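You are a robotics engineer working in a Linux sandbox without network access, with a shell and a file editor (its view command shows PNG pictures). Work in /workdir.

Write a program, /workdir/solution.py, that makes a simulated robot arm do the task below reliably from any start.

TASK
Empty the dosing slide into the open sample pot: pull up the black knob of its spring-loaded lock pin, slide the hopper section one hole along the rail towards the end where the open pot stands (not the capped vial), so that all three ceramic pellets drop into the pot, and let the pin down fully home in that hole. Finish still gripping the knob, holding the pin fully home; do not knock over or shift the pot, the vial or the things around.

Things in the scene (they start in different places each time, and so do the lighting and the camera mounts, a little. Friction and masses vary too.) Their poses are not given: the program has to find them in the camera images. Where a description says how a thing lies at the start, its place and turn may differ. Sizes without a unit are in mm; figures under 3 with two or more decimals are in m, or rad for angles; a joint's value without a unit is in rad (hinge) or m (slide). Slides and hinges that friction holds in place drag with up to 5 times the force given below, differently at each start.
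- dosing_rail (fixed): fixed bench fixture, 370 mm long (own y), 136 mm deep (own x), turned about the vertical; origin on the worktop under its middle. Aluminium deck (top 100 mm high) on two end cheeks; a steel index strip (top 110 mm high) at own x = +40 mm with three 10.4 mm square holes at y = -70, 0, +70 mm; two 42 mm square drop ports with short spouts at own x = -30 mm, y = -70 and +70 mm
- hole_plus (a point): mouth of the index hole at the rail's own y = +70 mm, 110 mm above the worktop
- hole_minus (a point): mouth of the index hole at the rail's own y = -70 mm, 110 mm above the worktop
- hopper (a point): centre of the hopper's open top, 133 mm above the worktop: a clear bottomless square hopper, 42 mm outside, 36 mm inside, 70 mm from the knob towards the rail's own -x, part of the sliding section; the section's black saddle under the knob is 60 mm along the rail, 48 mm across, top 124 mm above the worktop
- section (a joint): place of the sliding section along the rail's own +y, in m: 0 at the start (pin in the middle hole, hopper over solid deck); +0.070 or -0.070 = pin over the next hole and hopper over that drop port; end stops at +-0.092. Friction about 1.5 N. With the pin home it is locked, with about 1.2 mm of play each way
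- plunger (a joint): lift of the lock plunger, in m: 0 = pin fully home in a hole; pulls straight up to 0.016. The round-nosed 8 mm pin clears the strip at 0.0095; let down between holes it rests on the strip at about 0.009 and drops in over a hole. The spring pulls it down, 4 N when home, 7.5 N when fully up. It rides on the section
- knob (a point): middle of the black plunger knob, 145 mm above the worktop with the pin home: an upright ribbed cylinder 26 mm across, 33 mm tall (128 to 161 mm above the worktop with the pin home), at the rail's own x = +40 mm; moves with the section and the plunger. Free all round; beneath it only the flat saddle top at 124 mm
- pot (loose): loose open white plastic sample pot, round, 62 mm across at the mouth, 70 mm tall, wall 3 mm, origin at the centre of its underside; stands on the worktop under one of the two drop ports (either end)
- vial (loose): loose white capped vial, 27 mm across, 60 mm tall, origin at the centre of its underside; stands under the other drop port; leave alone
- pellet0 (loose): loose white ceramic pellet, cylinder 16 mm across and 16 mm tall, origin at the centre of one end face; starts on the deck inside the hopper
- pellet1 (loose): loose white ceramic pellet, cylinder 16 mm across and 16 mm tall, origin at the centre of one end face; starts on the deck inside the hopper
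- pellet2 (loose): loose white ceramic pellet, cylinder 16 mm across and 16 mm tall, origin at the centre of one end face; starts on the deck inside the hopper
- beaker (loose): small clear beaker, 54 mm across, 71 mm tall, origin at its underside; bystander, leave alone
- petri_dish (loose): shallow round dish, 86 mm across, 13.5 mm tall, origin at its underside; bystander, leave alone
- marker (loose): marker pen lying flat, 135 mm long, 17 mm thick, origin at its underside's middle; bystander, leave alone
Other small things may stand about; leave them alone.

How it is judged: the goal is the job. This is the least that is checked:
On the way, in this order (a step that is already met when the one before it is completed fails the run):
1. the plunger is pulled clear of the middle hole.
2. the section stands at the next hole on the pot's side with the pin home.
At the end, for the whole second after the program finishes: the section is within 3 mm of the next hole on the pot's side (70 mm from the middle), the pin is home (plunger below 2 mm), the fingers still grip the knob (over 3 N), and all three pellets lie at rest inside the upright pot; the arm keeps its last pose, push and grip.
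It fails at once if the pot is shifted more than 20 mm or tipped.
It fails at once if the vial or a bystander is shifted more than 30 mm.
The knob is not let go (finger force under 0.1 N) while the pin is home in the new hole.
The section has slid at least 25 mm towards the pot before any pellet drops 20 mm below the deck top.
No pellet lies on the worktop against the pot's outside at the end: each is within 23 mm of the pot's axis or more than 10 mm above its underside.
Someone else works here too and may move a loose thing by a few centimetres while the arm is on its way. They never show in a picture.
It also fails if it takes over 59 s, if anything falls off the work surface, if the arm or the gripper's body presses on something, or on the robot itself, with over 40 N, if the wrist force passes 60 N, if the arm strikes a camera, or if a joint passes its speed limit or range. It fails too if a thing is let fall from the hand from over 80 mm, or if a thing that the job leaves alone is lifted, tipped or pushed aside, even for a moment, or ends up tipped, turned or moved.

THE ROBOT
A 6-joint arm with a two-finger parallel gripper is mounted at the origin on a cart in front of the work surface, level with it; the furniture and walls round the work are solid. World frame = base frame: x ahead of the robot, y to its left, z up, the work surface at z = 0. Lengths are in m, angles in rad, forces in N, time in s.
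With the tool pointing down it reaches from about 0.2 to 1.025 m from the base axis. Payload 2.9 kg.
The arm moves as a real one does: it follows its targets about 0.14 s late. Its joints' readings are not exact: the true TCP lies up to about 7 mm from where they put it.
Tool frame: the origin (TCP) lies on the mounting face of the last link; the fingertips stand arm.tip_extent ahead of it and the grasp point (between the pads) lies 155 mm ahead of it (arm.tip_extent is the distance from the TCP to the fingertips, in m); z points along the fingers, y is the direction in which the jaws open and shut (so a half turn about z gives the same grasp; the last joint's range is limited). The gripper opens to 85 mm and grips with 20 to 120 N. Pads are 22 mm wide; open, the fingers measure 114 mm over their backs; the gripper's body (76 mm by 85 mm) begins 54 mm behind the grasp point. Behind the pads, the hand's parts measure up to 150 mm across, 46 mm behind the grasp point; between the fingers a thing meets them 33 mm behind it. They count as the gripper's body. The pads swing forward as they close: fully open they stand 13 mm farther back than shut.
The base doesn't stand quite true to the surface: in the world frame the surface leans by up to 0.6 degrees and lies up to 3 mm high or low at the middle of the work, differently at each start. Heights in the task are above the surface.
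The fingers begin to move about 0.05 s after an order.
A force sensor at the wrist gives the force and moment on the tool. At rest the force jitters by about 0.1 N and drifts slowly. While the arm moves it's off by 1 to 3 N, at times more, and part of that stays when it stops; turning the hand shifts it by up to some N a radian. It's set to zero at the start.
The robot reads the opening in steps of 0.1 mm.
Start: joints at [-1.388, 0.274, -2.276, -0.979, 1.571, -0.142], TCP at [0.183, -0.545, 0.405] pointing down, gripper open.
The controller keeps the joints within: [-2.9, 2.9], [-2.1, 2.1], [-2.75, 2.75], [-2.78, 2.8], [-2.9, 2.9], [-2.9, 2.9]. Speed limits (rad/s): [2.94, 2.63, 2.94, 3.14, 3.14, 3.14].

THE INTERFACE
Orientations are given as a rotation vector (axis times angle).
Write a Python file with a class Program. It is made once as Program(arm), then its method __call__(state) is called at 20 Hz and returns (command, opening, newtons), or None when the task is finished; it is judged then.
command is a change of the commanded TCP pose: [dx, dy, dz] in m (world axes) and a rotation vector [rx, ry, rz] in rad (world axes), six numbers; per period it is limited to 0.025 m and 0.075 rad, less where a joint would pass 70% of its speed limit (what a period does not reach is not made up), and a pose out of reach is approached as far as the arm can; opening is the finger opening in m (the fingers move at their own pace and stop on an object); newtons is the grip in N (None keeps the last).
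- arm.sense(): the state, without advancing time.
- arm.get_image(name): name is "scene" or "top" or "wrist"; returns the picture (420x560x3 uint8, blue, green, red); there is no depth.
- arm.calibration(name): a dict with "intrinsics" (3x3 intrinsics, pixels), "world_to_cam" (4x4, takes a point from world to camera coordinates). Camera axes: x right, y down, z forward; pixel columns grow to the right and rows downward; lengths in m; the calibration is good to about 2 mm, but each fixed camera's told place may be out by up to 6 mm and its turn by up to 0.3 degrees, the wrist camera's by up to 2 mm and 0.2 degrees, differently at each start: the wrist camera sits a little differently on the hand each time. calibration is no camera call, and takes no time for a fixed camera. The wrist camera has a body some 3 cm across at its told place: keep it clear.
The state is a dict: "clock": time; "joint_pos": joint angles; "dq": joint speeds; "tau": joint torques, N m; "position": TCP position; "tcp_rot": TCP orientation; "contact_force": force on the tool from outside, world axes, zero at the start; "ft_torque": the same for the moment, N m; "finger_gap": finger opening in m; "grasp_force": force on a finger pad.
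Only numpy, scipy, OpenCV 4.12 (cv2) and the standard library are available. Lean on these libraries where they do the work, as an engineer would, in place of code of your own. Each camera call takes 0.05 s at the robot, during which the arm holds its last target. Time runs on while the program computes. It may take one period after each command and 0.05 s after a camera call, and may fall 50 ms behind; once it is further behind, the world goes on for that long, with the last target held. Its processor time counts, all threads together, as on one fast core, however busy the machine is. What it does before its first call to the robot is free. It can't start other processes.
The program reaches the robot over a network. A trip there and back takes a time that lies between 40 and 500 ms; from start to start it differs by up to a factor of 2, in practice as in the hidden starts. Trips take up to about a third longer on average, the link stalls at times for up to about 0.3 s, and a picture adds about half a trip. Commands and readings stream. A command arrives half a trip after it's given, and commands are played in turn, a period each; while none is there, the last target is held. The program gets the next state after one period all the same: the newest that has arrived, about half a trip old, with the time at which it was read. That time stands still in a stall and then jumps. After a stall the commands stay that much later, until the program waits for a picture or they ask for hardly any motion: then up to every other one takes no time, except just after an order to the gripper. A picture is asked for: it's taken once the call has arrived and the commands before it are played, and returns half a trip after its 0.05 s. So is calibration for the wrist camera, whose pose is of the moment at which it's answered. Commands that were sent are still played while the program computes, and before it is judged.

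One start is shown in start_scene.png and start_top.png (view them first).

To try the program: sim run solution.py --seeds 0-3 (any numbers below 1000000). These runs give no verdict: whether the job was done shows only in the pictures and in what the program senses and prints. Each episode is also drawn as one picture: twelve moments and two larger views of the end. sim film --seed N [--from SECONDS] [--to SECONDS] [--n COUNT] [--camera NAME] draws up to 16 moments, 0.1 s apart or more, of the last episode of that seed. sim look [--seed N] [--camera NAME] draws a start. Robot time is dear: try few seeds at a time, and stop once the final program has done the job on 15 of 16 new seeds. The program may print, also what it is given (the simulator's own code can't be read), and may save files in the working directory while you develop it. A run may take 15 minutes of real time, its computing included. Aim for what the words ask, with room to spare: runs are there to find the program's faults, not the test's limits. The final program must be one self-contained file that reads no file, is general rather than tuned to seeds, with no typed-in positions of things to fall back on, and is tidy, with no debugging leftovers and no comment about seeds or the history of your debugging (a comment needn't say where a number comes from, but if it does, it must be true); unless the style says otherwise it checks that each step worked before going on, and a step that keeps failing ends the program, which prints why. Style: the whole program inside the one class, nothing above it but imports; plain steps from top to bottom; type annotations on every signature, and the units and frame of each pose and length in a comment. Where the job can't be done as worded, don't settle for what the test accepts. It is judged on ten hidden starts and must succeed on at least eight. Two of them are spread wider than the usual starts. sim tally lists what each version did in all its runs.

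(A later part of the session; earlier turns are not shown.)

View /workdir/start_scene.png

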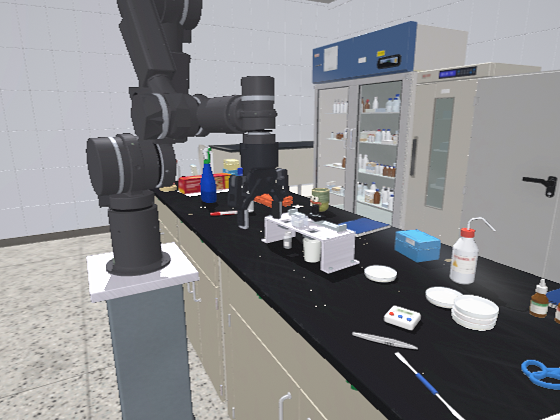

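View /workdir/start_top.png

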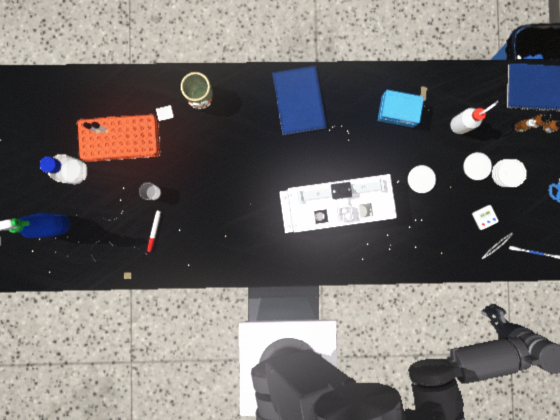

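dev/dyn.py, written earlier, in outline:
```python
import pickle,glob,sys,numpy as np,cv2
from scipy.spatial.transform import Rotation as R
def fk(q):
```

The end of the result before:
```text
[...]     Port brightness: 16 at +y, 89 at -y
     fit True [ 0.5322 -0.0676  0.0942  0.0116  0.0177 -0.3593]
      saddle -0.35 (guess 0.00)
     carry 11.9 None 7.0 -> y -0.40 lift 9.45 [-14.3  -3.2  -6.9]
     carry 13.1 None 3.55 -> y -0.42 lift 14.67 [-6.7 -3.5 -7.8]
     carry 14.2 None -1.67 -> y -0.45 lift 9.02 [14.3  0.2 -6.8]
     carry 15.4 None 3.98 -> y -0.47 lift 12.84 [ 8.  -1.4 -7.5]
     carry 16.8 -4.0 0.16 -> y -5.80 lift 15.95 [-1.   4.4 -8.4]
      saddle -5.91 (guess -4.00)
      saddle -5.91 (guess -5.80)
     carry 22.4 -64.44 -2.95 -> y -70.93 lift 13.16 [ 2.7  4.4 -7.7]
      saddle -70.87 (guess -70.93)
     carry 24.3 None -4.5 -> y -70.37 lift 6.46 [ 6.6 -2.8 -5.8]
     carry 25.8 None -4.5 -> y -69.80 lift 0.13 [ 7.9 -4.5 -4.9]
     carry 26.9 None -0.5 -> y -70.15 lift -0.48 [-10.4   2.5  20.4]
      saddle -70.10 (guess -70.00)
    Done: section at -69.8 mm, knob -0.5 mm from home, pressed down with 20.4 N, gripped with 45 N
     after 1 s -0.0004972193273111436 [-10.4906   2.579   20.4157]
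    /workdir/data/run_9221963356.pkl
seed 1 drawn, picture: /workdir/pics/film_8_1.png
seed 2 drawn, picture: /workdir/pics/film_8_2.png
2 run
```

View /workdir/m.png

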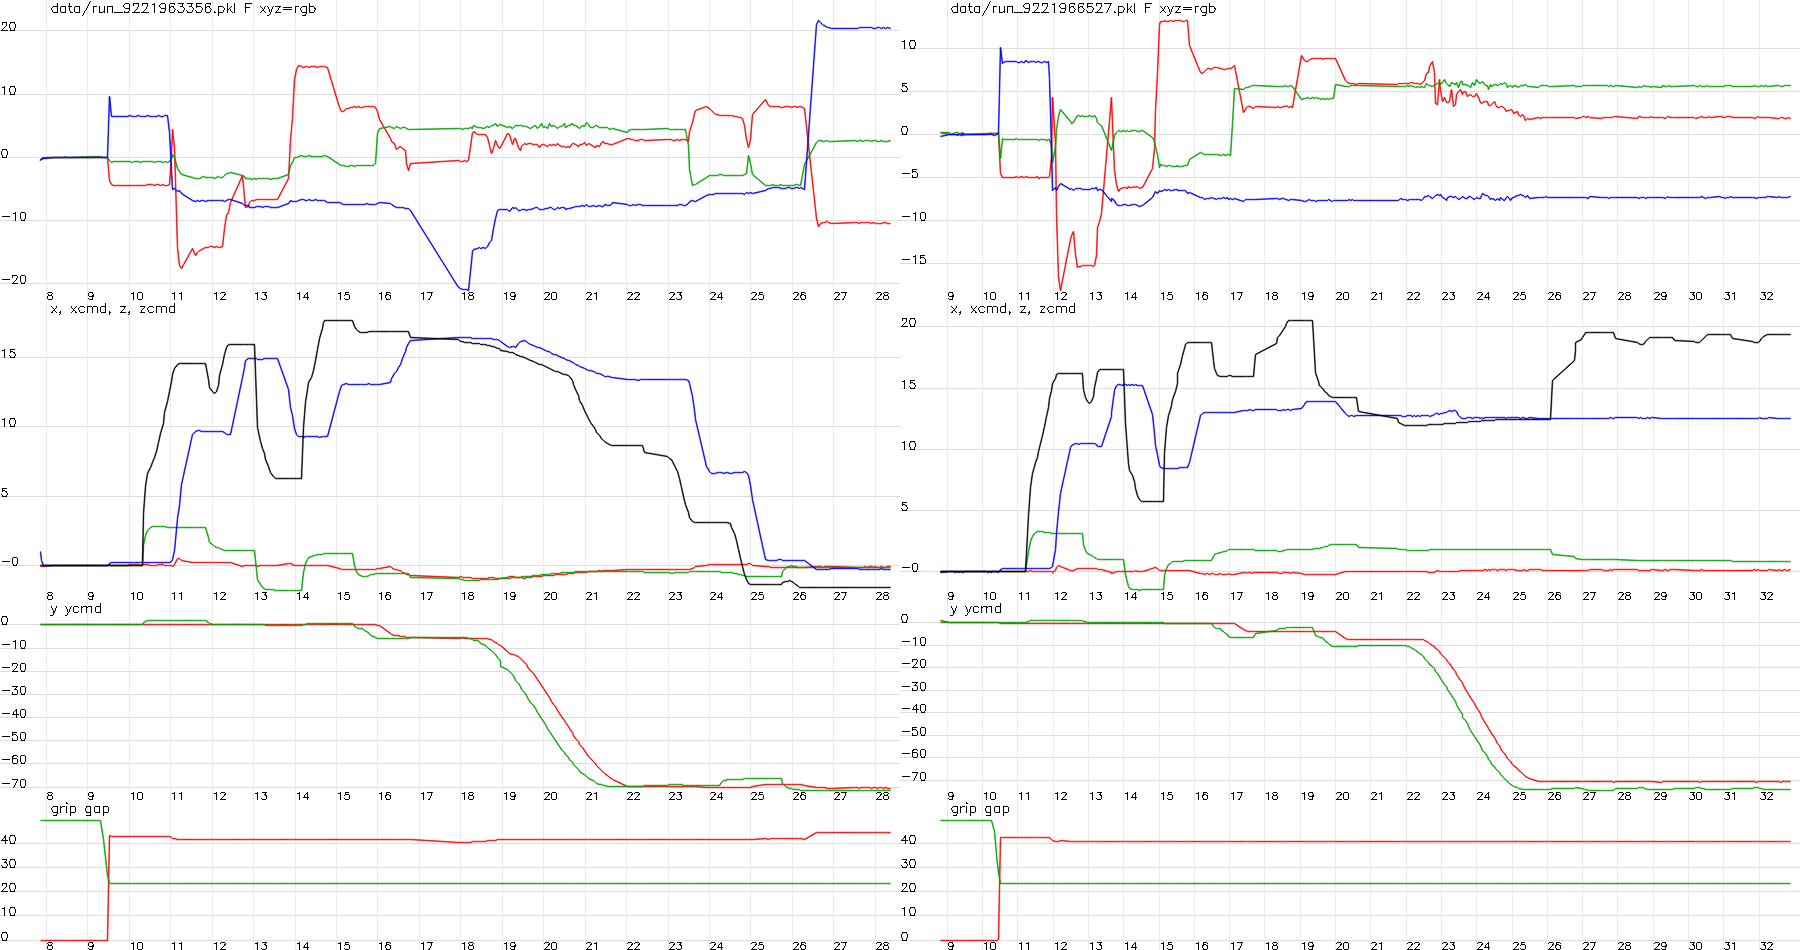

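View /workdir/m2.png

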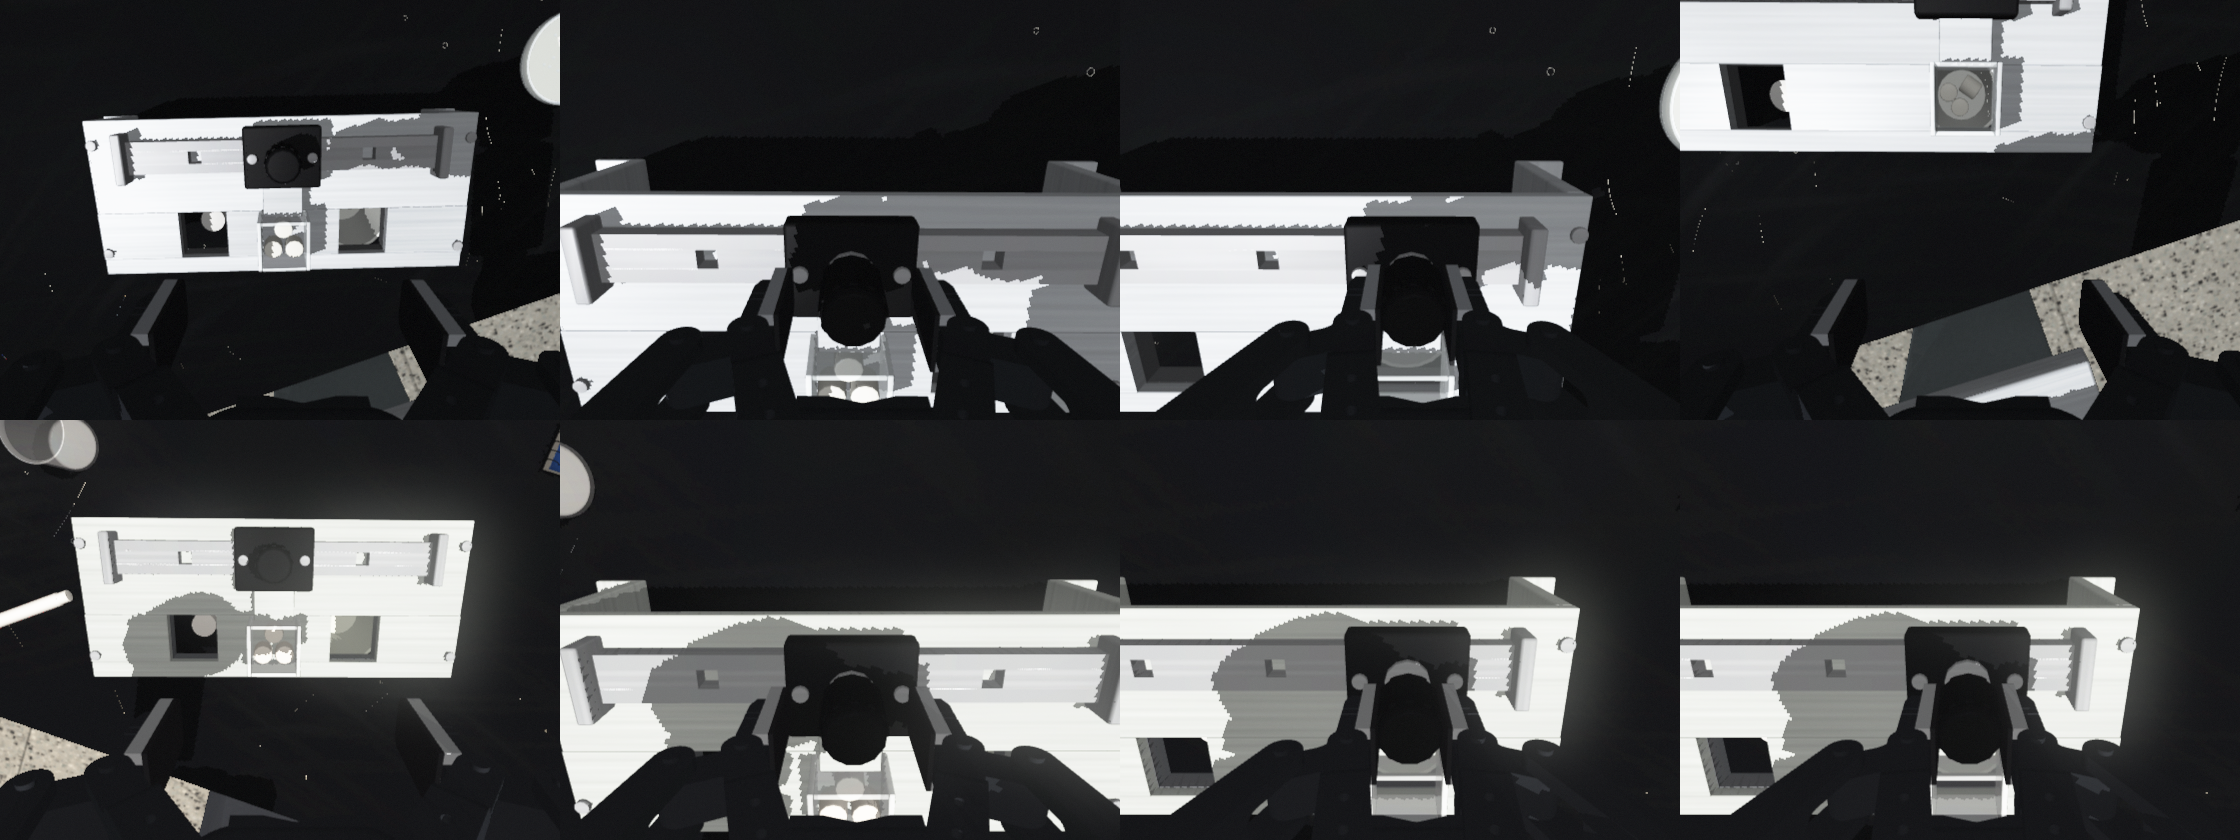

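```bash
cd /workdir; cat > dev/integ.py <<'E'
import sys;sys.path.insert(0,'dev')
from dyn import *
KP=np.array([4200.0, 8500.0, 4400.0, 1650.0, 570.0, 500.0])
def g(q):
    u,f,w=np.array([72,25,6.9])*np.sin(np.cumsum(q[1:4]*[1,-1,1]));return np.array([0,-u-f-w,f+w,-w,0,0])
f=lambda v:' '.join('%6.1f'%x for x in v)
D=series(sys.argv[1]);a,b,k=map(float,sys.argv[2:5])
for i in range(10,len(D)):
    if a<=D[i,0]<=b and i%k==0:
        d=D[i];still=abs(D[i-9:i+1,1:7]-d[1:7]).max()<2e-4 or D[i,0]-D[i-9,0]>.8
        e=d[1:7]-d[7:13]
        print('%.2f'%d[0],'*' if still else ' ','err',f(e[:5]*1e3),'|I',f((d[19:25]-KP*e-g(d[7:13]))[:5]),'|net',f((d[19:25]+d[25:31]-g(d[7:13]))[:5]),'|ext',f(d[25:30]),'|F',f(d[31:]),'%.1f'%np.linalg.norm(d[31:]))
E
python3 dev/integ.py data/run_9221963356.pkl 9.5 28 2;  python3 dev/integ.py data/run_9221966527.pkl 10.5 33 1 | grep '\*' | awk 'NR%4==0'
```

```text
9.52 * err    0.4    0.5    0.3    0.7   -0.3 |I  -17.7   38.7  -21.3   -5.0    2.1 |net  -15.7   38.0  -18.8   -5.3    2.0 |ext    0.2   -4.8    1.1   -1.5    0.0 |F   -3.5    0.8    9.8 10.4
9.62 * err    0.4    0.5    0.3    0.9   -0.3 |I  -17.6   38.7  -21.5   -5.9    2.1 |net  -15.8   40.0  -20.4   -4.9    1.8 |ext    0.1   -2.9   -0.4   -0.5   -0.1 |F   -4.3    0.8    6.6 7.9
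9.96 * err    0.4    0.5    0.4    0.9   -0.3 |I  -17.7   38.6  -21.5   -5.9    2.1 |net  -15.8   40.0  -20.4   -4.9    1.8 |ext    0.1   -2.9   -0.4   -0.5   -0.1 |F   -4.3    0.8    6.6 7.9
10.07 * err    0.4    0.5    0.3    0.9   -0.3 |I  -17.7   38.5  -21.3   -5.9    2.1 |net  -15.8   39.9  -20.4   -4.9    1.9 |ext    0.1   -2.9   -0.4   -0.5   -0.1 |F   -4.3    0.7    6.6 8.0
10.16 * err    0.5    0.5    0.3    0.9   -0.3 |I  -17.8   38.4  -21.4   -5.9    2.1 |net  -15.8   40.0  -20.4   -4.9    1.9 |ext    0.1   -2.9   -0.4   -0.5   -0.1 |F   -4.3    0.9    6.6 7.9
10.26 * err    0.4    0.5    0.4    0.9   -0.3 |I  -17.7   38.6  -21.6   -6.0    2.1 |net  -15.8   39.9  -20.3   -5.0    1.9 |ext    0.1   -2.9   -0.4   -0.5   -0.1 |F   -4.3    0.8    6.7 7.9
10.33   err    2.3   -4.9    4.6    4.1   -2.1 |I  -25.5   84.3  -40.2  -11.2    3.1 |net  -15.8   39.9  -20.3   -5.0    1.8 |ext    0.1   -2.9   -0.4   -0.5   -0.1 |F   -4.3    0.9    6.7 8.0
10.43   err    3.7   -8.9    7.8    6.4   -3.3 |I  -31.4  118.6  -54.4  -15.0    3.9 |net  -15.8   39.9  -20.3   -5.0    1.9 |ext    0.1   -2.9   -0.3   -0.5   -0.1 |F   -4.2    0.8    6.7 8.0
10.56   err    4.0  -10.2    8.7    7.3   -3.7 |I  -32.6  129.4  -58.2  -16.4    4.1 |net  -15.8   39.9  -20.3   -5.0    1.9 |ext    0.1   -2.9   -0.3   -0.5   -0.1 |F   -4.2    0.8    6.7 7.9
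10.66   err    4.1  -12.4    9.1    9.6   -3.8 |I  -24.8  108.5  -48.3  -17.5    3.7 |net   -7.5    0.6   -8.8   -2.2    1.4 |ext    0.2   -2.9   -0.4   -0.5   -0.1 |F   -4.2    0.9    6.6 7.9
10.74   err    4.1  -16.0    9.4   13.5   -3.7 |I  -18.7  106.0  -38.0  -20.2    3.0 |net   -1.4  -32.5    3.0    1.5    0.7 |ext    0.2   -2.8   -0.5   -0.5   -0.1 |F   -4.4    0.9    6.6 8.0
10.86   err    4.1  -20.4    9.9   18.3   -3.8 |I  -16.6  127.7  -33.2  -25.4    2.4 |net    0.7  -48.3   10.0    4.3    0.2 |ext    0.1   -2.9   -0.4   -0.5   -0.1 |F   -4.3    0.9    6.7 8.0
10.97   err    4.1  -24.7   10.4   23.1   -3.8 |I  -16.1  151.8  -32.4  -30.3    2.2 |net    1.1  -59.4   12.0    7.8   -0.0 |ext    0.2   -1.4   -1.2    0.1   -0.1 |F   -4.2    0.9    4.1 5.9
11.04   err    4.1  -26.8   10.7   24.2   -3.8 |I  -12.5  156.6  -25.8  -33.1    1.6 |net    4.5  -69.2   22.3    6.9   -0.5 |ext   -0.3    1.8    1.2    0.0    0.0 |F    4.4   -1.2   -4.9 6.8
11.17   err    4.0  -21.0    8.5   17.0   -3.7 |I   -5.0  119.2  -13.7  -25.5    0.6 |net   12.7  -53.3   13.5    7.3   -1.9 |ext    0.7    5.9  -10.3    4.8   -0.3 |F  -13.9    3.3   -5.3 15.2
11.26   err    4.0  -14.8    8.3   11.8   -3.7 |I   -5.0   75.9   -9.2  -17.5    0.6 |net   12.5  -43.2   14.8    7.8   -2.0 |ext    0.6    6.9  -12.5    5.7   -0.5 |F  -17.4    3.6   -5.7 18.6
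11.59   err    4.1   -4.2    7.6    1.3   -3.7 |I   -5.2  -16.2   -5.8   -0.2    0.6 |net   11.9  -44.9   15.9    7.5   -2.2 |ext    0.0    7.1  -11.7    5.5   -0.6 |F  -15.6    2.3   -6.8 17.2
11.68   err    4.1   -4.0    7.5    1.0   -3.7 |I   -5.2  -20.9   -5.3    0.7    0.6 |net   11.8  -47.9   16.7    7.6   -2.2 |ext   -0.1    6.9  -11.3    5.3   -0.6 |F  -14.9    2.0   -6.8 16.5
11.80   err    4.1   -4.0    7.5    0.9   -3.7 |I   -5.1  -20.8   -5.2    0.9    0.6 |net   11.9  -48.0   17.0    7.6   -2.2 |ext   -0.0    6.8  -11.0    5.2   -0.6 |F  -14.5    2.1   -6.8 16.2
11.90   err    2.3   -3.7    5.4    1.9   -2.2 |I    2.0  -23.1    4.1   -0.8   -0.3 |net   11.8  -48.1   17.1    7.6   -2.2 |ext   -0.1    6.7  -10.9    5.2   -0.6 |F  -14.4    1.9   -6.7 16.0
12.00   err    1.0   -3.6    3.9    2.8   -1.1 |I    7.6  -24.5   10.9   -2.2   -0.9 |net   11.8  -48.0   17.1    7.5   -2.2 |ext   -0.0    6.7  -10.9    5.2   -0.6 |F  -14.3    2.0   -6.7 15.9
12.10   err    0.6   -4.0    3.5    3.6   -0.8 |I    9.2  -20.4   12.6   -3.6   -1.1 |net   11.8  -48.0   17.1    7.6   -2.2 |ext   -0.1    6.8  -10.9    5.2   -0.6 |F  -14.2    2.0   -6.8 15.9
12.18   err    0.5   -7.9    3.7    8.1   -0.7 |I    5.7   12.9    9.1  -10.6   -1.0 |net    7.9  -47.1   14.4    8.0   -2.0 |ext   -0.1    6.8  -10.9    5.2   -0.6 |F  -14.3    2.0   -6.8 15.9
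12.29   err    0.4  -12.6    4.1   13.2   -0.7 |I   -3.2   55.8   -1.1  -19.0   -0.2 |net   -1.8  -45.3    7.7    7.2   -1.2 |ext   -0.3    6.2   -9.1    4.5   -0.6 |F  -11.4    1.2   -6.8 13.3
12.39   err    0.4  -14.7    4.3   15.2   -0.7 |I   -5.5   71.7   -5.6  -21.4    0.2 |net   -4.2  -47.9    5.9    7.5   -0.7 |ext   -0.4    5.5   -7.5    3.8   -0.5 |F   -8.9    0.6   -6.5 11.1
12.72   err    0.4   -3.0    3.5    3.1   -0.7 |I   -6.3  -18.7    5.4   -0.6    0.1 |net   -5.8  -39.6   16.3    7.0   -1.0 |ext   -1.3    4.8   -4.4    2.6   -0.7 |F   -3.6   -1.7   -7.1 8.2
12.81   err    0.4   -0.1    3.0    0.5   -0.6 |I   -6.0  -42.7    9.7    2.6   -0.0 |net   -5.4  -37.8   15.6    7.1   -1.2 |ext   -1.0    5.9   -7.4    3.8   -0.8 |F   -8.5   -0.4   -7.5 11.3
12.91   err    0.4    0.4    3.0   -0.1   -0.7 |I   -6.1  -54.3   10.0    3.8   -0.0 |net   -5.5  -44.8   16.3    7.3   -1.2 |ext   -1.1    5.9   -7.0    3.6   -0.8 |F   -7.7   -0.7   -7.8 11.0
13.01   err    0.4    0.4    3.0   -0.2   -0.7 |I   -6.2  -54.2   10.0    4.1   -0.0 |net   -5.5  -44.9   16.6    7.3   -1.2 |ext   -1.1    5.8   -6.9    3.6   -0.8 |F   -7.4   -0.8   -7.8 10.8
13.10   err    0.5    9.3   -2.6   -4.6    0.1 |I   -6.6 -130.1   34.7   11.4   -0.5 |net   -5.6  -45.0   16.6    7.3   -1.2 |ext   -1.1    5.7   -6.8    3.5   -0.8 |F   -7.4   -0.8   -7.7 10.7
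13.22   err    0.6   11.6   -4.0   -5.8    0.3 |I   -6.8 -149.2   40.9   13.2   -0.6 |net   -5.6  -44.9   16.6    7.3   -1.2 |ext   -1.1    5.8   -6.8    3.6   -0.8 |F   -7.3   -0.9   -7.8 10.8
13.29   err    0.5   13.1   -4.4   -6.8    0.3 |I   -6.6 -162.4   42.9   14.9   -0.6 |net   -5.6  -45.0   16.7    7.3   -1.2 |ext   -1.1    5.7   -6.7    3.5   -0.8 |F   -7.3   -0.8   -7.7 10.7
13.42   err    0.4   15.3   -4.8   -8.4    0.4 |I   -5.5 -118.6   29.3   13.6   -0.4 |net   -5.1   16.8    1.5    3.3   -1.0 |ext   -1.2    5.8   -6.8    3.5   -0.8 |F   -7.4   -0.9   -7.8 10.8
13.52   err    0.3   16.2   -4.9   -9.2    0.4 |I   -5.1  -97.3   20.8   11.4   -0.2 |net   -4.9   46.3   -7.5   -0.2   -0.8 |ext   -1.1    5.8   -6.7    3.5   -0.8 |F   -7.3   -0.9   -7.8 10.7
13.84   err    0.3   10.8   -4.9   -5.6    0.4 |I   -6.3  -39.6    5.0    0.8    0.0 |net   -6.1   57.1  -21.4   -5.8   -0.4 |ext   -1.1    4.9   -4.7    2.7   -0.6 |F   -4.1   -1.4   -7.2 8.4
13.93   err    0.3    6.8   -4.4   -2.8    0.4 |I   -6.4  -14.6    0.9   -1.7    0.1 |net   -6.3   45.7  -17.1   -6.2   -0.1 |ext   -1.2    2.6    1.4    0.1   -0.4 |F    5.8   -3.0   -6.8 9.4
14.03   err    0.3    3.5   -4.0   -0.2    0.4 |I   -6.3    9.3   -3.0   -3.8    0.1 |net   -6.8   40.2  -14.5   -5.9    0.0 |ext   -1.8    1.1    6.1   -1.9   -0.2 |F   13.2   -5.0   -6.9 15.7
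14.14   err    0.3    3.1   -4.0    0.1    0.4 |I   -6.5   17.8   -3.1   -4.1    0.1 |net   -6.7   45.3  -14.1   -6.1    0.0 |ext   -1.6    0.8    6.4   -2.1   -0.2 |F   13.6   -4.9   -6.6 15.8
14.24   err    1.0   -5.2    1.3    4.6    0.1 |I   -9.2   88.9  -26.3  -11.6    0.2 |net   -6.7   45.4  -14.2   -6.1    0.1 |ext   -1.7    0.9    6.4   -2.0   -0.2 |F   13.6   -4.9   -6.7 15.9
14.33   err    1.2   -7.3    2.6    5.7    0.1 |I  -10.1  106.4  -32.0  -13.5    0.2 |net   -6.7   45.4  -14.2   -6.1    0.1 |ext   -1.6    0.8    6.4   -2.0   -0.2 |F   13.6   -4.9   -6.6 15.8
14.44   err    1.2   -9.1    3.1    7.0    0.0 |I   -9.0  102.0  -29.7  -14.4    0.2 |net   -5.7   25.2   -9.7   -5.0    0.0 |ext   -1.7    0.8    6.4   -2.0   -0.2 |F   13.6   -4.9   -6.6 15.9
14.53   err    1.2  -12.5    3.5    9.3    0.1 |I   -7.0   85.9  -19.6  -14.2    0.2 |net   -3.6  -19.2    2.0   -1.0   -0.1 |ext   -1.7    0.9    6.3   -2.0   -0.3 |F   13.5   -4.9   -6.7 15.9
14.65   err    1.2  -15.7    3.9   11.5    0.1 |I   -5.9   90.4  -13.8  -14.6    0.1 |net   -2.7  -42.6    9.7    2.3   -0.1 |ext   -1.7    0.9    6.4   -2.0   -0.2 |F   13.6   -5.0   -6.7 16.0
14.72   err    1.2  -17.1    4.1   12.4    0.1 |I   -5.8   92.7  -12.5  -14.9    0.1 |net   -2.5  -51.6   11.8    3.6   -0.1 |ext   -1.7    0.9    6.4   -2.0   -0.2 |F   13.7   -4.9   -6.7 16.0
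15.07   err    1.2   -9.2    4.2    7.5    0.1 |I   -6.2   31.9   -7.9   -5.3    0.1 |net   -2.8  -43.9   13.1    6.6   -0.4 |ext   -1.7    2.4    2.4   -0.3   -0.5 |F    7.1   -3.9   -7.0 10.7
15.17   err    1.2   -8.0    4.2    6.7    0.1 |I   -6.2   19.7   -7.4   -4.2    0.1 |net   -2.8  -45.8   12.8    6.7   -0.4 |ext   -1.7    2.7    1.8   -0.1   -0.6 |F    6.4   -3.9   -7.4 10.5
15.28   err    1.2   -7.9    4.2    6.6    0.1 |I   -6.2   17.0   -7.5   -3.8    0.1 |net   -2.9  -47.9   13.2    6.7   -0.4 |ext   -1.8    2.6    2.2   -0.3   -0.6 |F    6.9   -4.1   -7.3 10.8
15.38   err    1.2   -8.0    4.2    6.5    0.1 |I   -6.0   17.3   -7.4   -3.7    0.0 |net   -2.9  -47.8   13.2    6.7   -0.4 |ext   -1.7    2.6    2.2   -0.3   -0.6 |F    7.0   -4.1   -7.4 11.0
15.47   err   -1.5   -7.2   -0.6    0.6   -0.2 |I    5.0   11.2   13.8    5.9    0.2 |net   -2.9  -47.9   13.3    6.7   -0.5 |ext   -1.8    2.5    2.3   -0.3   -0.6 |F    7.0   -4.1   -7.3 11.0
15.57   err   -2.1   -7.1   -1.8   -0.8   -0.2 |I    7.8    9.9   19.1    8.4    0.2 |net   -2.8  -47.8   13.3    6.8   -0.4 |ext   -1.7    2.6    2.2   -0.3   -0.6 |F    7.1   -4.1   -7.4 11.0
15.68   err   -3.3   -7.1   -2.4   -1.4   -0.3 |I   10.7   11.1   19.4    8.6    0.3 |net   -4.9  -47.0   11.3    6.1   -0.5 |ext   -1.8    2.6    2.3   -0.3   -0.6 |F    7.2   -4.1   -7.3 11.1
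15.78   err   -5.9   -7.4   -3.0   -1.8   -0.2 |I   11.4   17.7    9.6    3.7    0.2 |net  -15.0  -42.4   -1.4    0.4   -0.5 |ext   -1.7    2.5    2.3   -0.3   -0.6 |F    7.1   -4.1   -7.3 11.0
15.88   err   -8.4   -7.6   -3.5   -2.1   -0.3 |I   18.2   21.6    5.0    0.1    0.1 |net  -18.8  -40.4   -8.3   -3.6   -0.6 |ext   -1.7    2.6    2.3   -0.3   -0.5 |F    7.2   -4.1   -7.4 11.1
15.98   err   -9.1   -7.7   -3.8   -2.2   -0.4 |I   20.4   22.1    2.9   -1.8    0.2 |net  -16.7  -40.9  -11.7   -5.5    0.7 |ext    1.2    2.6    2.1   -0.2    0.8 |F    8.3    0.9   -7.2 11.0
16.30   err   -3.1   -6.9   -2.2   -1.3   -0.4 |I   -3.9    1.8   -6.3   -4.3    0.0 |net  -14.4  -53.6  -16.6   -5.6    0.9 |ext    2.3    3.5   -0.5    0.9    1.1 |F    4.6    3.4   -7.2 9.2
16.40   err   -1.7   -5.4   -1.3   -1.0   -0.4 |I  -10.2   -3.5   -9.7   -5.2   -0.0 |net  -14.9  -45.1  -16.8   -5.7    0.9 |ext    2.3    3.9   -1.2    1.3    1.1 |F    3.7    3.5   -7.7 9.2
16.50   err   -1.2   -4.4   -1.0   -1.0   -0.3 |I  -14.0  -20.3  -11.9   -6.0   -0.2 |net  -16.6  -53.7  -18.1   -6.3    0.7 |ext    2.5    4.1   -1.6    1.5    1.1 |F    3.3    3.8   -7.8 9.3
16.60   err   -0.7   -2.8   -0.5   -1.1   -0.4 |I  -15.9  -30.6  -13.9   -6.7   -0.3 |net  -16.4  -50.6  -17.7   -7.1    0.6 |ext    2.4    4.1   -1.7    1.4    1.1 |F    3.0    3.8   -7.8 9.1
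16.70 * err   -0.2   -1.2    0.1   -0.8   -0.4 |I  -17.9  -41.7  -15.5   -6.7   -0.4 |net  -16.1  -47.6  -18.3   -5.9    0.5 |ext    2.7    4.7   -3.2    2.1    1.1 |F    0.8    4.6   -7.9 9.2
16.79   err    0.4   -0.2    0.1    0.4   -1.6 |I  -20.9  -50.8  -14.4   -8.8    0.2 |net  -16.5  -47.9  -17.1   -5.9    0.3 |ext    2.6    4.9   -3.3    2.2    1.1 |F    0.8    4.4   -8.2 9.4
17.99 * err    1.1    0.5    0.1    0.8   -2.6 |I  -23.8  -66.4  -14.3  -12.5   -1.0 |net  -16.5  -50.1  -21.1   -6.1   -1.4 |ext    2.6   11.9   -7.4    5.1    1.1 |F    1.1    4.4  -20.6 21.1
18.08 * err    1.1    0.6    0.1    0.9   -2.8 |I  -23.7  -67.0  -14.0  -12.6   -0.9 |net  -16.5  -50.1  -21.1   -6.1   -1.4 |ext    2.6   12.0   -7.4    5.1    1.1 |F    1.3    4.4  -20.9 21.4
18.18 * err    0.7    0.6   -0.0    0.9   -2.9 |I  -20.4  -65.7  -14.4  -12.1   -1.2 |net  -14.8  -48.9  -22.1   -5.6   -1.7 |ext    2.6   12.0   -7.5    5.1    1.1 |F    1.2    4.4  -20.9 21.4
18.28 * err   -0.2    0.5    0.0    0.8   -2.9 |I  -14.9  -64.2  -13.3  -11.2   -2.1 |net  -13.4  -52.1  -15.8   -7.2   -2.7 |ext    2.1    7.6   -2.7    2.5    1.0 |F    5.4    2.9  -14.7 15.9
18.40   err   -1.4    0.5   -0.4    0.6   -1.4 |I   -9.8  -63.4  -12.7  -10.2   -2.5 |net  -13.5  -52.0  -17.0   -6.7   -2.1 |ext    2.2    7.5   -2.7    2.5    1.1 |F    5.1    3.1  -14.3 15.5
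18.48   err   -3.1    0.4   -0.8    0.3   -1.5 |I   -4.6  -62.8  -11.1   -9.7   -2.6 |net  -15.4  -52.1  -17.5   -6.7   -2.3 |ext    2.2    7.4   -2.7    2.5    1.1 |F    5.1    3.1  -14.3 15.5
18.59   err   -5.2    0.3   -1.5   -0.1   -1.5 |I   -0.3  -62.2   -9.3   -9.2   -2.6 |net  -19.9  -52.5  -18.5   -6.9   -2.3 |ext    2.2    7.4   -2.7    2.5    1.1 |F    5.1    3.1  -14.2 15.4
18.69   err   -6.9    0.1   -2.1   -0.5   -1.6 |I    9.3  -61.8   -7.9   -8.8   -2.6 |net  -17.3  -53.3  -20.6   -7.0   -2.3 |ext    2.4    7.3   -3.4    2.8    1.1 |F    3.5    3.6  -13.4 14.3
18.79   err   -8.2   -0.0   -2.4   -0.4   -1.6 |I   14.9  -61.0   -4.8   -7.4   -2.9 |net  -17.1  -55.0  -18.4   -5.8   -2.6 |ext    2.7    6.1   -3.0    2.3    1.2 |F    3.1    4.2  -11.2 12.3
18.89   err   -9.5   -0.2   -2.5   -0.0   -0.6 |I   20.5  -60.6   -4.9   -7.3   -2.9 |net  -17.0  -57.6  -17.4   -5.8   -2.1 |ext    2.5    4.4   -1.7    1.5    1.2 |F    3.5    3.9   -8.2 9.8
18.97   err  -11.3   -0.3   -3.0   -0.5   -0.6 |I   27.9  -60.2   -2.9   -6.4   -3.1 |net  -17.0  -58.6  -18.1   -5.7   -2.2 |ext    2.7    4.3   -1.7    1.5    1.3 |F    3.4    4.3   -8.2 9.8
18.97   err  -15.1   -0.5   -4.1   -1.2   -0.7 |I   43.8  -58.8    1.5   -5.3   -3.0 |net  -17.0  -58.6  -18.1   -5.7   -2.2 |ext    2.7    4.3   -1.7    1.5    1.3 |F    3.4    4.3   -8.2 9.8
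19.18   err  -13.7   -0.7   -3.8   -1.8   -0.7 |I   41.0  -59.4    0.0   -5.0   -3.1 |net  -14.3  -61.2  -17.5   -7.0   -2.4 |ext    2.3    4.0   -0.6    1.0    1.2 |F    5.1    3.2   -8.4 10.3
19.28   err  -16.6   -0.8   -4.4   -1.7   -0.8 |I   51.2  -58.3    3.3   -4.4   -3.1 |net  -16.3  -61.4  -17.1   -6.1   -2.3 |ext    2.4    3.9   -0.9    1.1    1.2 |F    4.5    3.5   -7.9 9.8
19.38   err  -19.9   -0.5   -5.2   -2.2   -0.9 |I   62.2  -51.2    5.9   -3.9   -3.1 |net  -18.9  -50.9  -18.8   -5.9   -2.3 |ext    2.7    4.5   -1.9    1.6    1.2 |F    3.3    4.2   -8.3 9.9
19.48   err  -22.1    0.2   -5.4   -2.7   -1.0 |I   71.9  -52.5    7.6   -3.0   -3.2 |net  -18.1  -46.9  -17.9   -6.0   -2.4 |ext    2.6    4.3   -1.7    1.5    1.3 |F    3.4    4.1   -8.1 9.7
19.57   err  -23.2    0.2   -5.5   -2.9   -1.0 |I   77.6  -55.5    7.9   -2.6   -3.2 |net  -17.4  -49.1  -18.0   -5.9   -2.6 |ext    2.4    4.3   -1.5    1.4    1.2 |F    3.7    3.7   -8.3 9.8
19.68   err  -23.7    0.2   -5.5   -2.9   -1.1 |I   79.9  -55.9    7.9   -2.7   -3.2 |net  -17.4  -50.2  -17.9   -6.0   -2.6 |ext    2.3    4.2   -1.4    1.4    1.2 |F    3.7    3.5   -8.1 9.6
< truncated lines 79-82 >
....0 9.4
20.19   err  -25.0    0.4   -4.9   -2.5   -0.5 |I   85.3  -57.5    5.4   -3.3   -3.0 |net  -17.2  -49.8  -17.8   -6.0   -2.1 |ext    2.6    4.1   -1.5    1.4    1.3 |F    3.6    3.9   -7.9 9.5
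20.28   err  -25.2    0.5   -4.8   -2.4   -0.6 |I   86.0  -58.1    4.7   -3.4   -3.1 |net  -17.2  -49.7  -17.9   -5.9   -2.2 |ext    2.5    4.2   -1.6    1.5    1.3 |F    3.5    3.8   -8.1 9.6
20.38   err  -24.7    0.5   -4.5   -2.2   -0.7 |I   84.2  -58.5    3.5   -3.7   -3.1 |net  -17.1  -49.7  -17.8   -6.0   -2.2 |ext    2.6    4.2   -1.6    1.5    1.3 |F    3.6    3.8   -8.0 9.6
20.49   err  -23.7    0.6   -4.1   -2.0   -0.8 |I   79.7  -59.0    1.9   -4.1   -3.1 |net  -16.8  -49.8  -17.8   -6.0   -2.3 |ext    2.8    4.1   -1.6    1.4    1.3 |F    3.6    4.3   -7.8 9.6
20.59   err  -22.9    0.7   -3.8   -1.8   -0.9 |I   76.5  -59.9    0.4   -4.4   -3.1 |net  -16.9  -49.7  -17.8   -5.9   -2.3 |ext    2.6    4.2   -1.7    1.5    1.3 |F    3.5    4.0   -7.9 9.6
20.68   err  -22.3    1.1   -3.6   -1.7   -1.0 |I   74.0  -63.0   -0.5   -4.6   -3.2 |net  -16.7  -49.4  -17.6   -6.0   -2.4 |ext    2.8    4.1   -1.4    1.4    1.3 |F    4.0    4.1   -7.9 9.8
20.77   err  -21.4    2.2   -3.3   -1.5   -1.1 |I   70.6  -73.1   -1.8   -4.8   -3.2 |net  -16.8  -50.1  -17.8   -6.0   -2.5 |ext    2.7    4.0   -1.5    1.4    1.3 |F    3.7    3.9   -7.7 9.4
20.88   err  -20.1    3.4   -2.9   -1.3   -1.2 |I   64.9  -83.4   -3.4   -5.1   -3.2 |net  -16.9  -50.5  -17.7   -6.0   -2.6 |ext    2.4    3.9   -1.4    1.3    1.3 |F    3.6    3.5   -7.7 9.2
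20.98   err  -18.1    4.5   -2.5   -1.1   -0.2 |I   56.9  -93.2   -5.1   -5.5   -3.2 |net  -16.7  -50.8  -17.5   -6.0   -2.1 |ext    2.5    3.9   -1.3    1.3    1.3 |F    4.0    3.6   -7.7 9.4
21.09   err  -16.2    5.6   -2.1   -0.8   -0.3 |I   48.8 -101.0   -6.9   -5.9   -3.3 |net  -16.4  -49.8  -17.7   -6.0   -2.2 |ext    2.8    3.9   -1.4    1.3    1.3 |F    3.9    4.1   -7.7 9.5
21.19   err  -14.4    6.4   -1.8   -0.6   -0.4 |I   41.4 -101.6   -8.2   -6.3   -3.3 |net  -16.6  -43.0  -17.8   -6.0   -2.2 |ext    2.5    3.8   -1.5    1.3    1.3 |F    3.3    3.8   -7.5 9.0
21.28   err  -12.8    7.2   -1.5   -0.4   -0.5 |I   34.8  -99.0   -9.4   -6.6   -3.3 |net  -16.3  -34.0  -17.8   -5.9   -2.3 |ext    2.7    3.9   -1.5    1.4    1.2 |F    3.6    4.0   -7.6 9.3
21.39   err  -10.5    7.8   -1.1   -0.3   -0.5 |I   25.4  -88.0  -11.2   -6.8   -3.4 |net  -16.4  -17.6  -17.5   -6.0   -2.5 |ext    2.5    3.9   -1.3    1.3    1.2 |F    4.0    3.5   -7.7 9.4
21.48   err   -8.9    8.3   -0.9   -0.2   -0.6 |I   18.7  -84.0  -12.2   -7.0   -3.4 |net  -16.4  -10.1  -17.6   -6.0   -2.5 |ext    2.5    3.8   -1.3    1.3    1.2 |F    3.8    3.5   -7.4 9.0
21.59   err   -6.3    8.6   -0.6    0.0   -0.5 |I    7.8  -77.1  -13.6   -7.3   -3.4 |net  -16.4   -0.4  -17.6   -6.0   -2.6 |ext    2.3    3.8   -1.3    1.3    1.2 |F    3.6    3.3   -7.5 8.9
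21.67   err   -4.7    8.7   -0.3    0.2   -0.5 |I    1.2  -66.1  -14.8   -7.5   -3.5 |net  -16.2   11.1  -17.5   -6.0   -2.6 |ext    2.4    3.6   -1.3    1.2    1.2 |F    3.6    3.5   -7.1 8.7
22.05   err    0.3    8.7    0.2    0.4    0.6 |I  -19.5  -36.9  -17.5   -8.0   -3.7 |net  -15.8   40.6  -17.4   -6.2   -2.1 |ext    2.2    3.7   -0.9    1.2    1.2 |F    4.3    2.9   -7.5 9.1
22.18   err    0.6    8.7    0.2    0.4    0.5 |I  -21.3  -36.6  -17.5   -8.0   -3.7 |net  -16.3   40.8  -17.4   -6.2   -2.1 |ext    2.3    3.7   -1.0    1.2    1.2 |F    4.3    3.1   -7.4 9.1
22.28   err    0.6    8.7    0.3    0.4    0.6 |I  -21.4  -36.6  -17.8   -8.0   -3.7 |net  -16.3   40.7  -17.5   -6.2   -2.1 |ext    2.4    3.6   -1.0    1.1    1.2 |F    4.2    3.1   -7.4 9.0
22.38 * err    0.6    8.7    0.3    0.5    0.5 |I  -21.2  -37.0  -17.7   -8.1   -3.6 |net  -16.4   40.8  -17.5   -6.2   -2.1 |ext    2.3    3.7   -1.0    1.2    1.2 |F    4.2    3.0   -7.5 9.1
22.98 * err    1.1    9.8    0.1    1.0    7.9 |I  -23.3  -46.5  -17.0   -9.0   -7.8 |net  -16.3   40.8  -17.5   -6.2   -2.1 |ext    2.4    3.7   -1.0    1.2    1.2 |F    4.3    3.2   -7.5 9.2
23.08 * err    1.2   10.1    0.1    1.1    9.7 |I  -23.8  -49.0  -17.0   -9.2   -8.9 |net  -16.3   40.9  -17.5   -6.2   -2.1 |ext    2.4    3.8   -1.0    1.2    1.2 |F    4.3    3.1   -7.6 9.2
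23.16 * err    1.2   11.2   -0.0    0.0   10.5 |I  -23.3  -57.6  -16.4   -7.3   -9.2 |net  -16.2   41.6  -17.5   -6.1   -2.0 |ext    2.3    3.7   -1.0    1.2    1.2 |F    4.2    3.1   -7.4 9.1
23.28 * err    0.9   14.1   -0.4   -3.2   11.4 |I  -20.3  -73.3  -15.1   -1.4   -7.0 |net  -14.0   50.5  -17.8   -5.5    0.7 |ext    2.3    3.6   -1.0    1.1    1.2 |F    4.2    3.0   -7.3 9.0
23.38 * err    0.6   17.9   -0.8   -7.3   12.4 |I  -18.5 -102.0  -13.5    5.7   -5.9 |net  -13.6   53.8  -18.0   -5.2    2.4 |ext    2.3    3.7   -1.0    1.2    1.2 |F    4.2    3.1   -7.5 9.1
23.48   err    0.4   21.3   -1.2  -11.1   13.0 |I  -17.7 -120.6  -12.0   11.4   -5.6 |net  -15.0   63.7  -18.3   -5.9    2.3 |ext    0.9    3.5   -0.9    1.1    0.5 |F    3.1    0.7   -7.1 7.8
23.58   err    0.3   20.6   -1.5  -11.9   12.3 |I  -17.0 -116.5  -12.3   13.4   -3.7 |net  -18.5   61.0  -17.7   -6.1    2.2 |ext   -2.8    2.6    1.2    0.2   -1.1 |F    3.7   -6.2   -6.8 9.9
23.67   err    0.3   16.6   -1.6   -9.4   11.5 |I  -18.0  -95.0  -13.2    9.5   -3.2 |net  -19.6   48.1  -17.8   -6.2    2.2 |ext   -2.9    2.2    2.4   -0.3   -1.1 |F    5.5   -6.8   -6.8 11.1
24.00   err    1.3    6.2   -0.6    0.8    8.5 |I  -19.6   -9.5  -17.3   -6.7   -1.8 |net  -16.1   45.1  -16.9   -6.0    2.2 |ext   -2.0    1.6    2.9   -0.6   -0.8 |F    6.3   -5.5   -5.8 10.2
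24.10   err    1.3    5.8   -0.6    1.2    8.4 |I  -19.8   -3.0  -17.4   -7.6   -1.7 |net  -16.2   48.2  -17.3   -6.0    2.2 |ext   -2.0    1.7    2.6   -0.5   -0.9 |F    5.8   -5.3   -5.7 9.7
24.19   err    1.3    5.8   -0.6    1.3    8.4 |I  -19.9   -3.1  -17.4   -7.8   -1.7 |net  -16.2   48.3  -17.5   -6.1    2.2 |ext   -2.0    1.7    2.4   -0.4   -0.9 |F    5.5   -5.1   -5.6 9.4
24.30   err    4.1    6.0   -0.2    1.2    3.7 |I  -31.5   -4.6  -18.9   -7.7    1.0 |net  -16.1   48.3  -17.6   -6.1    2.2 |ext   -1.9    1.7    2.3   -0.4   -0.9 |F    5.3   -5.0   -5.6 9.2
24.40   err    6.2    6.2    0.0    1.2    0.3 |I  -40.2   -5.9  -20.0   -7.7    2.9 |net  -16.2   48.3  -17.6   -6.1    2.2 |ext   -2.0    1.7    2.3   -0.4   -0.9 |F    5.3   -5.1   -5.7 9.2
24.50   err    6.7    6.5    0.0    0.7   -0.6 |I  -42.5   -8.9  -20.1   -6.9    3.5 |net  -16.2   48.3  -17.6   -6.1    2.2 |ext   -2.0    1.7    2.3   -0.4   -0.9 |F    5.3   -5.1   -5.6 9.3
24.60   err    6.9    8.9   -0.4   -2.6   -1.2 |I  -31.6  -27.6  -17.1   -1.4    2.5 |net   -4.4   49.7  -16.8   -6.1    1.0 |ext   -1.9    1.7    2.3   -0.4   -0.9 |F    5.2   -5.0   -5.6 9.1
24.71   err    7.1   12.9   -1.2   -8.3   -1.7 |I  -22.0  -60.5  -12.6    8.0    0.7 |net    6.0   51.0  -15.9   -6.1   -1.2 |ext   -1.9    1.7    2.1   -0.4   -0.9 |F    4.9   -5.0   -5.6 9.0
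24.79   err    7.3   17.3   -2.1  -14.6   -2.3 |I  -20.1  -95.8   -8.4   18.2   -0.0 |net    8.7   53.0  -15.7   -6.2   -2.2 |ext   -1.9    1.8    2.0   -0.3   -0.9 |F    4.9   -4.9   -5.6 8.9
24.90   err    7.4   20.3   -2.7  -18.4   -2.7 |I  -19.4 -114.9   -6.9   23.7   -0.5 |net   10.1   60.4  -18.8   -6.3   -2.9 |ext   -1.6    2.4    0.0    0.5   -0.9 |F    1.8   -3.5   -5.5 6.8
24.99   err    7.3   18.9   -2.7  -17.5   -2.4 |I  -11.6  -98.7   -7.4   21.9   -0.9 |net   18.5   64.1  -19.4   -6.5   -2.7 |ext   -0.7    2.4   -0.0    0.5   -0.5 |F    2.3   -2.0   -5.5 6.3
25.35   err    5.0    3.0   -0.7    0.3    0.9 |I   -2.4   17.8  -17.8   -5.1   -1.9 |net   15.6   44.4  -16.8   -5.8   -2.4 |ext   -3.1    0.8    4.1   -1.2   -1.0 |F    7.0   -7.5   -5.1 11.5
25.48   err    5.0    2.5   -0.5    1.4    0.9 |I   -2.4   26.9  -18.5   -7.2   -1.9 |net   15.7   48.9  -17.2   -5.9   -2.4 |ext   -3.0    0.8    3.6   -1.0   -1.0 |F    6.1   -7.0   -4.8 10.5
25.57   err    5.0    2.5   -0.5    1.6    1.0 |I   -2.3   26.9  -18.7   -7.5   -1.9 |net   15.6   48.9  -17.1   -6.0   -2.4 |ext   -3.0    0.8    3.6   -1.0   -1.0 |F    6.1   -7.1   -4.7 10.5
25.68   err    5.0    2.5   -0.5    1.6    1.0 |I   -2.3   26.6  -18.7   -7.6   -2.0 |net   15.7   49.0  -17.2   -6.0   -2.4 |ext   -3.0    0.8    3.6   -1.0   -1.0 |F    6.1   -7.0   -4.7 10.4
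25.77   err    0.9    2.6   -0.1    1.3    4.1 |I   15.0   26.4  -20.4   -7.1   -3.7 |net   15.6   49.0  -17.2   -6.0   -2.4 |ext   -3.0    0.8    3.5   -1.0   -1.0 |F    5.9   -7.0   -4.7 10.4
25.88   err   -2.2    2.7    0.2    1.1    6.5 |I   27.9   25.6  -21.7   -6.7   -5.1 |net   15.6   48.9  -17.2   -6.0   -2.4 |ext   -3.0    0.8    3.6   -1.0   -1.0 |F    6.0   -7.1   -4.7 10.4
25.98   err   -3.1    2.9    0.2    0.5    7.2 |I   31.5   23.1  -21.7   -5.8   -5.5 |net   15.7   49.0  -17.2   -6.0   -2.4 |ext   -3.0    0.9    3.5   -1.0   -1.0 |F    6.0   -7.0   -4.8 10.4
26.07   err   -3.7    4.4   -0.4   -2.7    8.2 |I   22.3   11.6  -18.6   -0.7   -5.6 |net    3.8   49.4  -16.5   -6.2   -2.0 |ext   -2.9    0.8    3.6   -1.0   -1.0 |F    6.1   -7.0   -4.7 10.4
26.17   err   -4.2    5.7   -1.0   -5.9    9.0 |I    4.7    0.8  -14.5    4.1   -4.6 |net  -16.0   50.5  -15.1   -6.6   -0.5 |ext   -3.0    0.9    3.6   -1.0   -1.1 |F    6.1   -7.1   -4.8 10.5
26.28   err   -4.1    5.9   -1.0   -6.5    9.1 |I    1.8    1.3  -13.7    4.3   -3.5 |net  -16.4   52.9  -15.0   -7.2    1.5 |ext   -1.1    1.0    3.2   -0.9   -0.2 |F    6.9   -3.8   -4.9 9.3
26.64   err   -1.4    1.8    0.2    2.2    2.9 |I  -12.4   40.7  -19.4   -6.5    0.2 |net  -15.9   46.2  -18.0   -5.3    2.3 |ext    2.2  -10.0    0.5   -2.5    0.5 |F   -9.2    6.3   21.9 24.5
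26.74   err   -1.4    1.8    0.4    2.5    2.9 |I  -12.7   41.0  -19.9   -7.1    0.2 |net  -16.5   46.9  -17.7   -5.4    2.3 |ext    2.1   -9.6    0.6   -2.5    0.4 |F   -8.6    5.9   21.0 23.5
26.85   err   -1.3    1.8    0.4    2.5    2.9 |I  -12.9   41.3  -20.0   -7.2    0.2 |net  -16.4   47.1  -17.8   -5.4    2.3 |ext    2.1   -9.4    0.6   -2.4    0.4 |F   -8.5    5.9   20.7 23.2
26.94 * err   -1.3    1.8    0.4    2.5    2.9 |I  -12.9   41.1  -19.9   -7.2    0.2 |net  -16.4   47.2  -18.0   -5.4    2.3 |ext    2.1   -9.4    0.4   -2.3    0.4 |F   -8.8    6.0   20.6 23.2
27.57 * err   -1.3    1.8    0.4    2.5    2.9 |I  -12.9   40.8  -20.0   -7.2    0.2 |net  -16.4   47.2  -17.9   -5.4    2.3 |ext    2.0   -9.4    0.4   -2.3    0.4 |F   -8.8    5.9   20.6 23.1
27.66 * err   -1.4    1.8    0.4    2.6    2.9 |I  -12.8   41.1  -20.2   -7.3    0.2 |net  -16.4   47.1  -17.9   -5.4    2.3 |ext    2.1   -9.4    0.5   -2.4    0.4 |F   -8.7    6.0   20.6 23.2
27.75 * err   -1.4    1.8    0.4    2.6    2.9 |I  -12.7   41.4  -19.9   -7.3    0.2 |net  -16.4   47.1  -17.9   -5.4    2.3 |ext    2.1   -9.4    0.5   -2.4    0.4 |F   -8.7    6.0   20.6 23.2
27.87 * err   -1.4    1.8    0.4    2.5    2.9 |I  -12.7   41.4  -20.0   -7.3    0.2 |net  -16.3   47.1  -17.9   -5.4    2.4 |ext    2.1   -9.4    0.5   -2.4    0.4 |F   -8.7    6.0   20.7 23.2
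27.96 * err   -1.4    1.8    0.4    2.5    2.9 |I  -12.8   41.3  -20.1   -7.3    0.2 |net  -16.4   47.2  -18.0   -5.4    2.3 |ext    2.1   -9.3    0.4   -2.3    0.4 |F   -8.7    6.0   20.6 23.1
10.65 * err   13.0    7.1   21.6   15.8   -0.5 |I  -69.3   -9.5 -115.8  -30.0    2.4 |net  -14.8   46.8  -20.3   -4.8    1.8 |ext    0.0   -4.3    0.4   -0.8   -0.3 |F   -4.2   -1.6    8.6 9.7
11.06 * err   13.0    7.1   21.6   15.8   -0.5 |I  -69.4   -9.7 -115.7  -30.1    2.4 |net  -14.8   46.8  -20.3   -4.8    1.8 |ext    0.0   -4.3    0.4   -0.8   -0.3 |F   -4.2   -1.6    8.5 9.6
11.22 * err   13.0    7.2   21.6   15.8   -0.5 |I  -69.3   -9.8 -115.7  -30.0    2.4 |net  -14.8   46.7  -20.2   -4.8    1.8 |ext    0.0   -4.4    0.5   -0.8   -0.3 |F   -4.1   -1.5    8.7 9.7
18.37 * err   14.4   -0.5   26.8   19.9   -0.9 |I  -80.0    7.7  -99.5  -26.6   -0.0 |net  -15.5    7.3   17.0    7.4    1.0 |ext    4.1    4.1   -1.3    1.2    1.5 |F    1.0    7.4   -7.3 10.4
18.57 * err   15.4   -2.4   27.1   21.5   -1.1 |I  -70.3    1.8 -102.3  -29.3    0.1 |net   -1.5  -14.1   15.8    7.4    1.0 |ext    4.1    4.2   -1.4    1.2    1.5 |F    0.9    7.4   -7.5 10.6
21.74 * err    9.4   10.0   27.0   18.1   -3.0 |I  -59.0  -38.7 -101.8  -37.6    0.4 |net  -15.5   49.8   17.2   -7.1    0.4 |ext    4.2    3.7    0.1    0.6    1.7 |F    3.3    8.5   -7.5 11.8
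21.94 * err    9.4   10.1   27.0   20.1   -3.4 |I  -58.3  -39.0 -101.9  -39.7    0.6 |net  -14.8   50.4   17.2   -6.1    0.3 |ext    4.2    3.7    0.2    0.5    1.6 |F    3.4    8.4   -7.5 11.7
22.13 * err    7.9   10.1   27.1   20.3   -3.4 |I  -49.0  -36.6 -102.3  -30.2   -0.0 |net  -11.6   53.3   17.3    3.8   -0.4 |ext    4.2    3.7    0.2    0.5    1.7 |F    3.5    8.5   -7.5 11.9
26.76 * err   10.2    1.2   23.4   15.2   -4.1 |I  -62.4   36.3  -83.1  -19.8   -1.7 |net  -15.5   50.9   17.5    7.0   -2.6 |ext    4.3    4.5   -2.5    1.6    1.4 |F   -0.2    6.9   -7.3 10.1
26.96 * err   10.0   -1.5   22.8   14.2   -4.1 |I  -61.6   53.1  -80.9  -18.3   -1.7 |net  -15.2   45.2   16.9    6.8   -2.6 |ext    4.3    4.5   -2.5    1.6    1.4 |F   -0.2    6.9   -7.3 10.0
27.16 * err    9.0   -2.2   23.1   14.0   -6.2 |I  -54.4   -3.1  -89.9  -21.8    0.6 |net  -12.2  -17.2    9.0    2.8   -1.5 |ext    4.3    4.5   -2.5    1.6    1.4 |F   -0.1    7.0   -7.3 10.1
28.54 * err   10.1   -1.3   22.6   14.4   -4.1 |I  -64.3  -39.1  -90.0  -25.4   -1.4 |net  -17.8  -45.9    6.9   -0.1   -2.4 |ext    4.2    4.5   -2.5    1.6    1.4 |F   -0.3    6.8   -7.2 9.9
28.74 * err   10.1   -1.3   22.6   14.5   -4.2 |I  -62.8  -37.6  -90.4  -25.5   -1.2 |net  -16.1  -43.9    6.6    0.0   -2.2 |ext    4.3    4.5   -2.4    1.6    1.4 |F   -0.2    7.0   -7.2 10.0
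28.94 * err    9.1   -1.8   22.9   14.4   -6.3 |I  -53.9  -26.4  -93.4  -24.7    1.1 |net  -11.6  -37.1    5.0    0.7   -1.1 |ext    4.2    4.5   -2.4    1.6    1.4 |F   -0.1    6.8   -7.2 9.9
30.28 * err   10.4   -1.4   22.4   14.3   -3.6 |I  -65.2  -35.4  -89.6  -24.6   -1.8 |net  -17.5  -42.6    6.4    0.7   -2.4 |ext    4.2    4.5   -2.5    1.6    1.4 |F   -0.2    6.8   -7.3 10.0
30.48 * err    9.4   -2.0   22.6   14.2   -5.6 |I  -56.6  -27.6  -92.0  -24.4    0.1 |net  -12.6  -40.0    4.9    0.6   -1.6 |ext    4.3    4.5   -2.5    1.7    1.4 |F   -0.2    6.9   -7.3 10.1
31.82 * err   10.1   -1.6   22.4   14.2   -4.1 |I  -64.1  -37.0  -90.5  -24.9   -1.5 |net  -17.4  -45.9    5.5    0.1   -2.4 |ext    4.3    4.5   -2.5    1.6    1.4 |F   -0.3    6.9   -7.2 10.0
32.01 * err   10.1   -1.6   22.3   14.2   -4.2 |I  -63.9  -36.7  -90.3  -25.0   -1.4 |net  -17.2  -45.7    5.5    0.1   -2.4 |ext    4.3    4.5   -2.5    1.6    1.4 |F   -0.3    6.9   -7.2 10.0
32.23 * err    9.1   -2.2   22.6   14.0   -6.3 |I  -54.0  -25.5  -93.1  -24.4    1.0 |net  -11.6  -39.7    4.0    0.4   -1.2 |ext    4.3    4.4   -2.4    1.6    1.4 |F   -0.3    6.9   -7.1 9.9
```

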